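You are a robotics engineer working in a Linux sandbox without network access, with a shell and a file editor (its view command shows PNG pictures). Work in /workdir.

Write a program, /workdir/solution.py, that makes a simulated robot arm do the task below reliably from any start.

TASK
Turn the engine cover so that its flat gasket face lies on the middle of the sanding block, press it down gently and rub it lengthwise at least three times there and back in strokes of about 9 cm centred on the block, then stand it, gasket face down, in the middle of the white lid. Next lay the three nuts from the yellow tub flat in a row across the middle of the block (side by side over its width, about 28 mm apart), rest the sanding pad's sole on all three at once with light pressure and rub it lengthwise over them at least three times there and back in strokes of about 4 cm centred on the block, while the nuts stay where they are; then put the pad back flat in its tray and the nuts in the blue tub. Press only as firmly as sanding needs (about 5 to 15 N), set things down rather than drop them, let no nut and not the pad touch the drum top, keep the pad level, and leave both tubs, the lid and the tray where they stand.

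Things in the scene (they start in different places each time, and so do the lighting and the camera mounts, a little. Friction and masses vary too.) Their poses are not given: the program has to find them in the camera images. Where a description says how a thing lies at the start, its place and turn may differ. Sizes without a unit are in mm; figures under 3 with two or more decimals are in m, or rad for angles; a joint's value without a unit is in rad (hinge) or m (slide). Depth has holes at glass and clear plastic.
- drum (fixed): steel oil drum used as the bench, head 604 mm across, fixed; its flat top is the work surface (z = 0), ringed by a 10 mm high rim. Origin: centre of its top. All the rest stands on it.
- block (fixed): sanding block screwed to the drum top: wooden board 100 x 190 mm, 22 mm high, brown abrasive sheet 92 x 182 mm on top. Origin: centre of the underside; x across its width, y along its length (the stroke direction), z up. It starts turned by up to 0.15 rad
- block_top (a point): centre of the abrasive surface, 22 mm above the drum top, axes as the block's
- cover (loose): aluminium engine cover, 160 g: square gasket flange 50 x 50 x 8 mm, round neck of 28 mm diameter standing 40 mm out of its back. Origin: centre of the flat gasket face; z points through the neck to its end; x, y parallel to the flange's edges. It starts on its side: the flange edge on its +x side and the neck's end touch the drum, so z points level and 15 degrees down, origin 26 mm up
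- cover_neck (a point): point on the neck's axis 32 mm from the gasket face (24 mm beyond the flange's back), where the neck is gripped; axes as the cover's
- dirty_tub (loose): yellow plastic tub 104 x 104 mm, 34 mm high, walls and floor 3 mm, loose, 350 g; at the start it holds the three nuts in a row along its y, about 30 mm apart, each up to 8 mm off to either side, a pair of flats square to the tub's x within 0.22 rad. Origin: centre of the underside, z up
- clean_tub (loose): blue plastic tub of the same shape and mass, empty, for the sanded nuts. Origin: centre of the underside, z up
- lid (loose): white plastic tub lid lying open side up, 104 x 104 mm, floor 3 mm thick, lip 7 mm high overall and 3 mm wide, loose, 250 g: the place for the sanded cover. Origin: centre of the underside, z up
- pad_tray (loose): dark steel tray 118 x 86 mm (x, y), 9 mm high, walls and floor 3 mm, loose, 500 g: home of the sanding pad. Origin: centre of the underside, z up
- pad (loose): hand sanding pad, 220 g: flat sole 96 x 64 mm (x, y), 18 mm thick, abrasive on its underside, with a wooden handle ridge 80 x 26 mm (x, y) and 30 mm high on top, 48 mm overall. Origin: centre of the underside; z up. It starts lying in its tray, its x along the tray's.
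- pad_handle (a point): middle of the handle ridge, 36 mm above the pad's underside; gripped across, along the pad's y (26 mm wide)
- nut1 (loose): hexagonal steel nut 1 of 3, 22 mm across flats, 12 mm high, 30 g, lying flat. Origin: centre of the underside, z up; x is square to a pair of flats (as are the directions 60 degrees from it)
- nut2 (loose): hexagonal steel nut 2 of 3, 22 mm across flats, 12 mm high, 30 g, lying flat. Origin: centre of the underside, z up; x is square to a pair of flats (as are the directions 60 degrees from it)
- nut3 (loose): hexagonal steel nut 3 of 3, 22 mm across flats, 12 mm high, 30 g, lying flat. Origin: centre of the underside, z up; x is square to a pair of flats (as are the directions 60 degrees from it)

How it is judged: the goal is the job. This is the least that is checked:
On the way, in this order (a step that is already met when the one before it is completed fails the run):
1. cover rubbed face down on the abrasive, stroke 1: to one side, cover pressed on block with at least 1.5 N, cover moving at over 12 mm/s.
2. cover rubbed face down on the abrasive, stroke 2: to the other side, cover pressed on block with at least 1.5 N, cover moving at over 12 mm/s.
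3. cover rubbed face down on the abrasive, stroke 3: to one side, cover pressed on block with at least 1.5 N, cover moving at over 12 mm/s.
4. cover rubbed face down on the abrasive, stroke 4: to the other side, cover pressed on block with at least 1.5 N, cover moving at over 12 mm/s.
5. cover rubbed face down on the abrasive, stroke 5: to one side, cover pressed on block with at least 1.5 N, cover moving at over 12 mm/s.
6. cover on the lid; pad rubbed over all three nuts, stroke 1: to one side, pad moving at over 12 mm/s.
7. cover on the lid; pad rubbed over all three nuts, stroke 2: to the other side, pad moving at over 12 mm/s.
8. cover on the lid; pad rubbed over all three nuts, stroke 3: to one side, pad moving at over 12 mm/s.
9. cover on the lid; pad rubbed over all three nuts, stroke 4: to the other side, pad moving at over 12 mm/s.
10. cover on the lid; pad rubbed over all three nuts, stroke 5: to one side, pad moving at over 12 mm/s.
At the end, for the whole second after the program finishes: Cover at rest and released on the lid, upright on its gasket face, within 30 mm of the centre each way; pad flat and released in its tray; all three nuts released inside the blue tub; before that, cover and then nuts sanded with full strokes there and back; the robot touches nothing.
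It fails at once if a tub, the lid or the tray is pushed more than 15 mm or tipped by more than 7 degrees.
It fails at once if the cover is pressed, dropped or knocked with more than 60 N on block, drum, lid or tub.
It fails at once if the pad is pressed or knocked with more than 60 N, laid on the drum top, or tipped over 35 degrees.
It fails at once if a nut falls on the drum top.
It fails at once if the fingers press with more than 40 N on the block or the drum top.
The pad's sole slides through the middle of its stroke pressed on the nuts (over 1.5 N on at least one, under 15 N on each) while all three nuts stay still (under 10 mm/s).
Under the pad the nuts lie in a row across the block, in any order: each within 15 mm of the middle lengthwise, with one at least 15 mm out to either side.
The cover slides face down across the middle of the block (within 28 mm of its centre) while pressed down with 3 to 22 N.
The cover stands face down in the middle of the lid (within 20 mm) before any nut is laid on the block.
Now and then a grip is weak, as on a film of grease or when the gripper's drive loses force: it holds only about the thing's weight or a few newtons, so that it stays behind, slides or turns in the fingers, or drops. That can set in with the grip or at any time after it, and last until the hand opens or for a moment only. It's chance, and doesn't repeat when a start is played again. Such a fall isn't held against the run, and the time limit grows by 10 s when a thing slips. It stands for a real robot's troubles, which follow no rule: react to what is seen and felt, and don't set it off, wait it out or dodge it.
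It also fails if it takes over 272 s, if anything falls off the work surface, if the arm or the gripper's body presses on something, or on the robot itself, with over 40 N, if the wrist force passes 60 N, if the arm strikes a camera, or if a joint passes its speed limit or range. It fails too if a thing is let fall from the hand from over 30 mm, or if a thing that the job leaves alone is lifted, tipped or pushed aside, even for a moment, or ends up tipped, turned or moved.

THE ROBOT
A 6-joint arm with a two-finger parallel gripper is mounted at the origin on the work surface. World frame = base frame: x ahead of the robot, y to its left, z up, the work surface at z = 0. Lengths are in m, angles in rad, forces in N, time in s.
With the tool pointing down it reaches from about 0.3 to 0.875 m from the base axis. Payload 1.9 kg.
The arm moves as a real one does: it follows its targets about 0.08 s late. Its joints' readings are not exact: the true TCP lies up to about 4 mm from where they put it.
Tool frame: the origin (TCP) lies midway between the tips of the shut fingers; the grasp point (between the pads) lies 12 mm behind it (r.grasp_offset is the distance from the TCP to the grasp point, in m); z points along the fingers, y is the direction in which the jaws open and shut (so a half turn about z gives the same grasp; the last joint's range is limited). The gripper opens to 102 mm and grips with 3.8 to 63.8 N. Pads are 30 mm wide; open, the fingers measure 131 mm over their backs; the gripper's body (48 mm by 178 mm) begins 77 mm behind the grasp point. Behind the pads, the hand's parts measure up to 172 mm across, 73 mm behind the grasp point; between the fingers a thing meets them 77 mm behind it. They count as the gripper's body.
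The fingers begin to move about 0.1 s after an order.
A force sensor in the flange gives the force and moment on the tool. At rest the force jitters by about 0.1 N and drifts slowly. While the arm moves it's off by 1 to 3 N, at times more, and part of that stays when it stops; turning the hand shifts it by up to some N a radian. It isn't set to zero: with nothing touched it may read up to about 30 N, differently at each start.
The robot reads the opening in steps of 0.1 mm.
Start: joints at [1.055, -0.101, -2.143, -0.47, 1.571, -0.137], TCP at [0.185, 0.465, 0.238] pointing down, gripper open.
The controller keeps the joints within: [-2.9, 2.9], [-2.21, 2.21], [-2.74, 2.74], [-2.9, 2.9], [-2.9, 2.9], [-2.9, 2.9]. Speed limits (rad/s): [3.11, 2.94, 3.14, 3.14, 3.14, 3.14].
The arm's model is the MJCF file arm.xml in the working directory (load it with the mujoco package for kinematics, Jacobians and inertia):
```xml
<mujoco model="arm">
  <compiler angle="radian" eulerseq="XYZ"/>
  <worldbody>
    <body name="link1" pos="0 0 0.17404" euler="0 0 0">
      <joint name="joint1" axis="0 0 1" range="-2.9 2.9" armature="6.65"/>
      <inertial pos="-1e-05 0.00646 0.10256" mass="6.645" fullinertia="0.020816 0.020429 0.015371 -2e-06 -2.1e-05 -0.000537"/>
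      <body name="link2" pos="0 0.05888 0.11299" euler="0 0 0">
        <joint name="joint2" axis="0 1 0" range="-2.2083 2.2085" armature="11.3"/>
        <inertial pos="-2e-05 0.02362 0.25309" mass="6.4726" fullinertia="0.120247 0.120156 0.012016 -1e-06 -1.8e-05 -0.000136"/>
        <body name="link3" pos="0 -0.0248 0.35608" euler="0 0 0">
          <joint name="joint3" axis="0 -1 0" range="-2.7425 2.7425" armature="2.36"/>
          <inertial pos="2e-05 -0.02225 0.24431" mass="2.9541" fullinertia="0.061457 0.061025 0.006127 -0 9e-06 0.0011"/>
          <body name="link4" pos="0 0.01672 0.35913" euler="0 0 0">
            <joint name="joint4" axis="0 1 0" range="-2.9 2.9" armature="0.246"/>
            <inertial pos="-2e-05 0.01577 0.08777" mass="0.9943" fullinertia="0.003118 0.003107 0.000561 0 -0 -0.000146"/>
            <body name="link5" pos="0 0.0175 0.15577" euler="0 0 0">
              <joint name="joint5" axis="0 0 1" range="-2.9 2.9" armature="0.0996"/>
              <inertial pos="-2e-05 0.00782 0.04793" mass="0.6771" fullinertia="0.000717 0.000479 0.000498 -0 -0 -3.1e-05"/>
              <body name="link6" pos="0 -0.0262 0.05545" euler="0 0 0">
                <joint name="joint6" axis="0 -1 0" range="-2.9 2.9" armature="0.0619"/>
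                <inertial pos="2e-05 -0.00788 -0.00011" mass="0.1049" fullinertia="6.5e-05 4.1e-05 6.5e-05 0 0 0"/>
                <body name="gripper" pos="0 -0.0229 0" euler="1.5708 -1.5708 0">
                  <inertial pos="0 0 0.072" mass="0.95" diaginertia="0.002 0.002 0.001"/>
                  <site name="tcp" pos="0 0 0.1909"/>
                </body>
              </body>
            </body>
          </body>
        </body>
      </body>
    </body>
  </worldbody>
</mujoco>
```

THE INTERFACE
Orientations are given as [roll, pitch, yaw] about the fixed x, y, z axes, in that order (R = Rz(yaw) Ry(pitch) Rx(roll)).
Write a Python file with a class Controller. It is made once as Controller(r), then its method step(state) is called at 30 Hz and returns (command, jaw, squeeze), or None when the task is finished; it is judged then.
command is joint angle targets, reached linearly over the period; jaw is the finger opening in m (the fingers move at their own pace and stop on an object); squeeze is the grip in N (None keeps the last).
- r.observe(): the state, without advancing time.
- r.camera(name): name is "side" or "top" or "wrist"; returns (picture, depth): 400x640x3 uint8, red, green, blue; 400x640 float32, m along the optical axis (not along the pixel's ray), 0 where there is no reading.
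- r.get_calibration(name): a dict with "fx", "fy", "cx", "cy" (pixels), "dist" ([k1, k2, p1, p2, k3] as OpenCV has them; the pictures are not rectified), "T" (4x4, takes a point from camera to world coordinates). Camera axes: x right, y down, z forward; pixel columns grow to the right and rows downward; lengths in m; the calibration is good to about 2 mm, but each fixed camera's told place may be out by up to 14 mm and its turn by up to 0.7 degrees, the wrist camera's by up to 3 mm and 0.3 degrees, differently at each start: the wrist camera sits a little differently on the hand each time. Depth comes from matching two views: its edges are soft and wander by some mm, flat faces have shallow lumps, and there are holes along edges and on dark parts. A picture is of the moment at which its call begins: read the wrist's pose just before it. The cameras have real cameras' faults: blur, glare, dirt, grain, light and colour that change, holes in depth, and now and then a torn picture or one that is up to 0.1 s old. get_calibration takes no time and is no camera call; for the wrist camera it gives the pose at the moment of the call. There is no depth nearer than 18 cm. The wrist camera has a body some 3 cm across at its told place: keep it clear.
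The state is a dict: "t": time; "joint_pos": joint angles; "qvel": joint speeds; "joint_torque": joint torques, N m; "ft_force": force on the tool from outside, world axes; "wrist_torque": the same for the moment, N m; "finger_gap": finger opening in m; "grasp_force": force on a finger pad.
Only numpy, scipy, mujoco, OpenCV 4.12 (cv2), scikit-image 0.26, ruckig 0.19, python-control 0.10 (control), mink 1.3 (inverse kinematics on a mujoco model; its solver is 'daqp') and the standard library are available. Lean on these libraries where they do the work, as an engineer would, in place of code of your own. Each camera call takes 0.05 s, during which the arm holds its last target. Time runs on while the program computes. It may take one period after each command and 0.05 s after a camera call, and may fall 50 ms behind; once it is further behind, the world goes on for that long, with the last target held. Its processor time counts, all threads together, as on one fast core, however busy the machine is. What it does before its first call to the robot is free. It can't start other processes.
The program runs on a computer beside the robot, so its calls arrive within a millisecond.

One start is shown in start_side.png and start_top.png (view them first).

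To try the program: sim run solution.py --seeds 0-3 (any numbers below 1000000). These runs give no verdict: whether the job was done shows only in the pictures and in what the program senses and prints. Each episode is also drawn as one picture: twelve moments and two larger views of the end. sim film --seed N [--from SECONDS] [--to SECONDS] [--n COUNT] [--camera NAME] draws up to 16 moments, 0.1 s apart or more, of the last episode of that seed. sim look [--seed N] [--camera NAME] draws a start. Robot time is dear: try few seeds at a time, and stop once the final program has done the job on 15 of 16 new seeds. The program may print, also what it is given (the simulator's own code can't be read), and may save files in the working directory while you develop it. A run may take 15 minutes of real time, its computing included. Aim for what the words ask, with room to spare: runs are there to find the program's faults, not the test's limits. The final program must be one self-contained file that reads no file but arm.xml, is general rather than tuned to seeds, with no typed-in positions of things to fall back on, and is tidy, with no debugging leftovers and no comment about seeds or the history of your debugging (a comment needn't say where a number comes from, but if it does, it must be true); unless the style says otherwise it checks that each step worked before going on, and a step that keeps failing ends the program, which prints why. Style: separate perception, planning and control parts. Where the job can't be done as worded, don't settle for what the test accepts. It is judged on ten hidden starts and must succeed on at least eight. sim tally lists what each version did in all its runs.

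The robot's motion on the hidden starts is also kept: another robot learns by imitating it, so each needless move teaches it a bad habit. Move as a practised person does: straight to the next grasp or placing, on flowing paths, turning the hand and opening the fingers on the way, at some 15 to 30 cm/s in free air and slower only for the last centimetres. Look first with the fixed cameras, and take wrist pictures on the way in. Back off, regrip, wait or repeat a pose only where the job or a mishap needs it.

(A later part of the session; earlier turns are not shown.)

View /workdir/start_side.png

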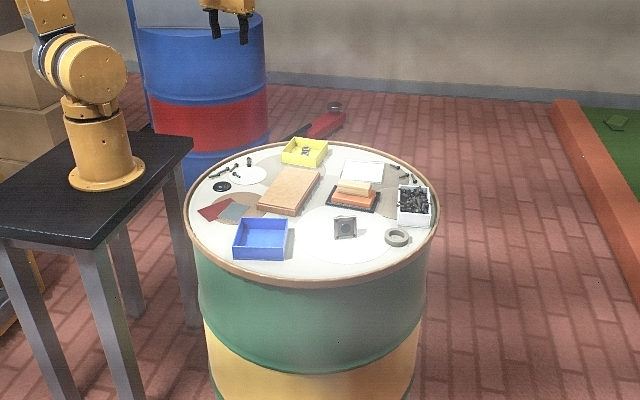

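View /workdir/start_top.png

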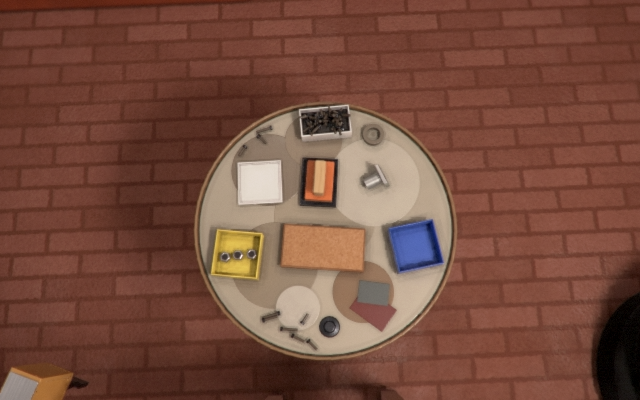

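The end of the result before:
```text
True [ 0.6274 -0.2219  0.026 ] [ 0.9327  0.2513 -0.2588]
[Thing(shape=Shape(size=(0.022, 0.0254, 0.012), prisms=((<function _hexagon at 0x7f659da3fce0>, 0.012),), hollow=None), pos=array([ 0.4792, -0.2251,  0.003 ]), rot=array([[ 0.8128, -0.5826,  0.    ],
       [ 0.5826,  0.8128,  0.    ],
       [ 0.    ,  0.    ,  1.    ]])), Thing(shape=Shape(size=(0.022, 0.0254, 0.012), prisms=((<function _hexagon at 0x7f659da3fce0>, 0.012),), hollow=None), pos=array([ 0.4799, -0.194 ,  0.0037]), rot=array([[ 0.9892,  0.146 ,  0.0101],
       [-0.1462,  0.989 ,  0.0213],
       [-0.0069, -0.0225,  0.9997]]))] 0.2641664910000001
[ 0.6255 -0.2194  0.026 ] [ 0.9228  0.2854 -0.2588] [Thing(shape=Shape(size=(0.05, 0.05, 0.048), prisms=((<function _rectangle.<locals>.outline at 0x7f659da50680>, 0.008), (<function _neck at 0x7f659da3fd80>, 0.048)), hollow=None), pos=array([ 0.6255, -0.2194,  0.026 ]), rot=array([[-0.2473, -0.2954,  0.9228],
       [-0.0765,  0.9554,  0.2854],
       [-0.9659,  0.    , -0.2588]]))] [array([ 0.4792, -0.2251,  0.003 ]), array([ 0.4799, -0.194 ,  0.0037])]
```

```bash
cd /workdir; sim run dev.py --seeds 2,27,11
```

```text
seed 2: ran (74.22 s, 0.27 s of it while the program computed)
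  peaks (forces smoothed over 0.04 s; joint_speed as a share of its limit): {'wrist_N': 22.76, 'joint_speed': 0.71}
  printed:
    cover early -0.0007344510839495041
    match 0.7558026
    neck [366.9708 229.4197] 0
    match 0.73782384
    neck [366.977  229.4241] 0
    put early -0.0015129779538177734
    on lid True True [0.0009 0.0014 0.003 ] -0.0037047400255357608
    [array([ 0.1, 27.6,  3. ]), array([ -2.6, -31.1,   3. ]), array([ 4.1, -2.3,  3. ])] lift -0.004100380285205157
    room 0.004461288528027164
    nut early 0.0006200255473863409
    room 0.004139336503200407
    nut early 0.0007528440179905907
    room 0.005
    31.7 s, sanding the nuts: it slipped out of the fingers
    room 0.005
    nut early 0.0005828663270374818
    [array([-27.2,   0.7,  22. ]), array([28. ,  0.4, 22. ]), array([-1.2,  0.2, 22. ])] lift -0.004035408807294824
    pad early 0.0006695604564182223
    levelled [-0.0001 -0.0006]
    tray early -4.864383527363597e-05
    pad [-0.0004 -0.0014  0.0027]
    [array([-24.6,  -4.7,  22. ]), array([30.6, -4.9, 22. ]), array([ 1.6, -5. , 22. ])] lift -0.004009275884991947
    room 0.0048251921570548716
    nut early -0.0002604684065983
    room 0.004693207828949098
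    nut early -0.0002684789033269609
    room 0.005
    nut early -0.0002585305003549622
    [array([  0.9, -27.3,   3. ]), array([ 0.9, 26.4,  3. ]), array([ 0.8, -0.5,  3. ])] lift -0.0041387911303631866
    fingertip contact -0.0012831307466668069
    lift at rest -0.0040831234906897685 [array([-0.8844, -0.9093, -0.9501]), array([-2.1063, -1.9483, -2.0062, -1.9215, -1.3464, -1.9232, -1.9513,
           -1.9524, -1.929 , -1.9256])] [ 0.     -4.6152 -3.7047 -4.1004 -4.0392 -4.0354 -4.3141 -4.2298 -4.0093
     -4.1388 -4.0831]
    The job is done.
    saved 326325
seed 27: ran (80.13 s, 0.33 s of it while the program computed)
  peaks (forces smoothed over 0.04 s; joint_speed as a share of its limit): {'wrist_N': 17.04, 'joint_speed': 0.63}
  printed:
    put early 0.00033674365665289224
    12.3 s, sanding the cover: it slipped out of the fingers
    cover early 0.00015200383534354905
    match 0.71980727
    neck [370.4239 227.0625] 0
    match 0.7221843
    neck [370.4171 227.0688] 0
    put early -0.0004246611659062677
    on lid True True [0.0007 0.0012 0.003 ] -0.0031716727498127166
    [array([ 8. , 28.3,  3. ]), array([ 1.7, -0.7,  3. ]), array([ -4.2, -29.4,   3. ])] lift -0.0036386318310836505
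    room 0.004020400927695386
    nut early -0.0030806848662057462
    room 0.005
    nut early 0.0004386712722912814
    room 0.0020598400546147297
    nut early 0.0006083235837428327
    [array([-27.2,   1.1,  22. ]), array([-0.1,  0.6, 22. ]), array([27.7,  0.8, 22. ])] lift -0.0033986263415941706
    pad early 0.0006189624370770419
    levelled [-0.     -0.0008]
    tray early -3.818477772105783e-05
    pad [0.0003 0.001  0.0027]
    [array([ 0.3,  0.5, 22. ]), array([28.2,  0.7, 22. ]), array([-26.4,   1.1,  22. ])] lift -0.003380692054819055
    room 0.005
    nut early -5.1088195305193373e-05
    room 0.004776598946956125
    nut early -0.00023702333320711755
    room 0.005
    nut early -5.3082693162065375e-05
    [array([ 1.2, -0.1,  3. ]), array([  1.3, -26.8,   3. ]), array([ 1.5, 25.9,  3. ])] lift -0.0033624593363229998
    fingertip contact -0.001422738752811735
    lift at rest -0.003439742499215635 [array([-2.3799, -2.4514, -1.9064]), array([0.6408, 0.5495, 0.5477, 0.6465, 0.4861, 0.5678, 0.8262, 0.5448,
           0.5429, 0.5654, 0.5734])] [ 0.     -3.8767 -2.5447 -2.925  -3.1717 -3.6386 -3.3986 -3.627  -3.5749
     -3.3807 -3.3625 -3.4397]
    The job is done.
    saved 326203
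seed 11: ran (85.31 s, 0.61 s of it while the program computed)
  peaks (forces smoothed over 0.04 s; joint_speed as a share of its limit): {'wrist_N': 23.03, 'joint_speed': 0.66}
  printed:
    cover early 0.005704662551259308
    8.7 s, sanding the cover: the cover has shifted in the fingers
    cover early -4.418952494686379e-07
    14.1 s, sanding the cover: the cover has shifted in the fingers
    cover early 8.617158418547377e-05
    match 0.92820317
    neck [370.6426 272.5474] 0
    match 0.9151601
    neck [370.6299 272.5377] 0
    put early -0.0004977868869406252
    on lid True True [-0.0012 -0.0014  0.003 ] -0.00485860829655597
    [array([-1.8, 28.6,  3. ]), array([-1. , -1.2,  3. ]), array([ -4.5, -29.9,   3. ])] lift -0.005008080189569792
    room 0.0045870183950816115
    32.4 s, sanding the nuts: it slipped out of the fingers
    room 0.004436342673631945
    nut early 0.00028831003756527723
    room 0.005
    nut early 0.0005209855814626435
    room 0.0046536214050011335
    nut early 0.000680005098174577
    [array([-0.9,  0.9, 22. ]), array([-28.3,   0.9,  22. ]), array([27.6,  0.4, 22. ])] lift -0.004738111202621557
    pad early 0.0008068639394835653
    levelled [0.0002 0.0016]
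    tray early 2.729640026517821e-06
    pad [ 0.0005 -0.0004  0.0027]
    [array([ 0.2,  3.1, 22. ]), array([29.3,  3. , 22. ]), array([-27.3,   3.3,  22. ])] lift -0.004690582955470912
    room 0.005
    nut early 4.098509679436799e-05
    room 0.005
    nut early -0.00016159565324412942
    room 0.005
    nut early 9.546081876428067e-05
    [array([0.5, 0.6, 3. ]), array([-26.5,   0.5,   3. ]), array([27.8,  0.1,  3. ])] lift -0.004868244531198658
    fingertip contact -0.0013824522080835033
    lift at rest -0.004659937784100861 [array([-1.8787, -1.4484, -1.4382, -1.441 , -1.4021, -2.9445]), array([-1.8477, -1.8461, -1.9513, -1.8418, -1.8433, -1.9973, -1.9291,
           -1.8485, -1.9181, -1.9575, -1.9443, -1.9242, -1.9269])] [ 0.     -4.7765 -4.4042 -4.1095 -4.0811 -4.8586 -5.0081 -4.4249 -4.7381
     -5.3793 -5.3093 -4.6906 -4.8682 -4.6599]
    The job is done.
    saved 314636
seed 2 drawn, picture: /workdir/pics/film_33_2.png
seed 11 drawn, picture: /workdir/pics/film_33_11.png
seed 27 drawn, picture: /workdir/pics/film_33_27.png
3 run
```

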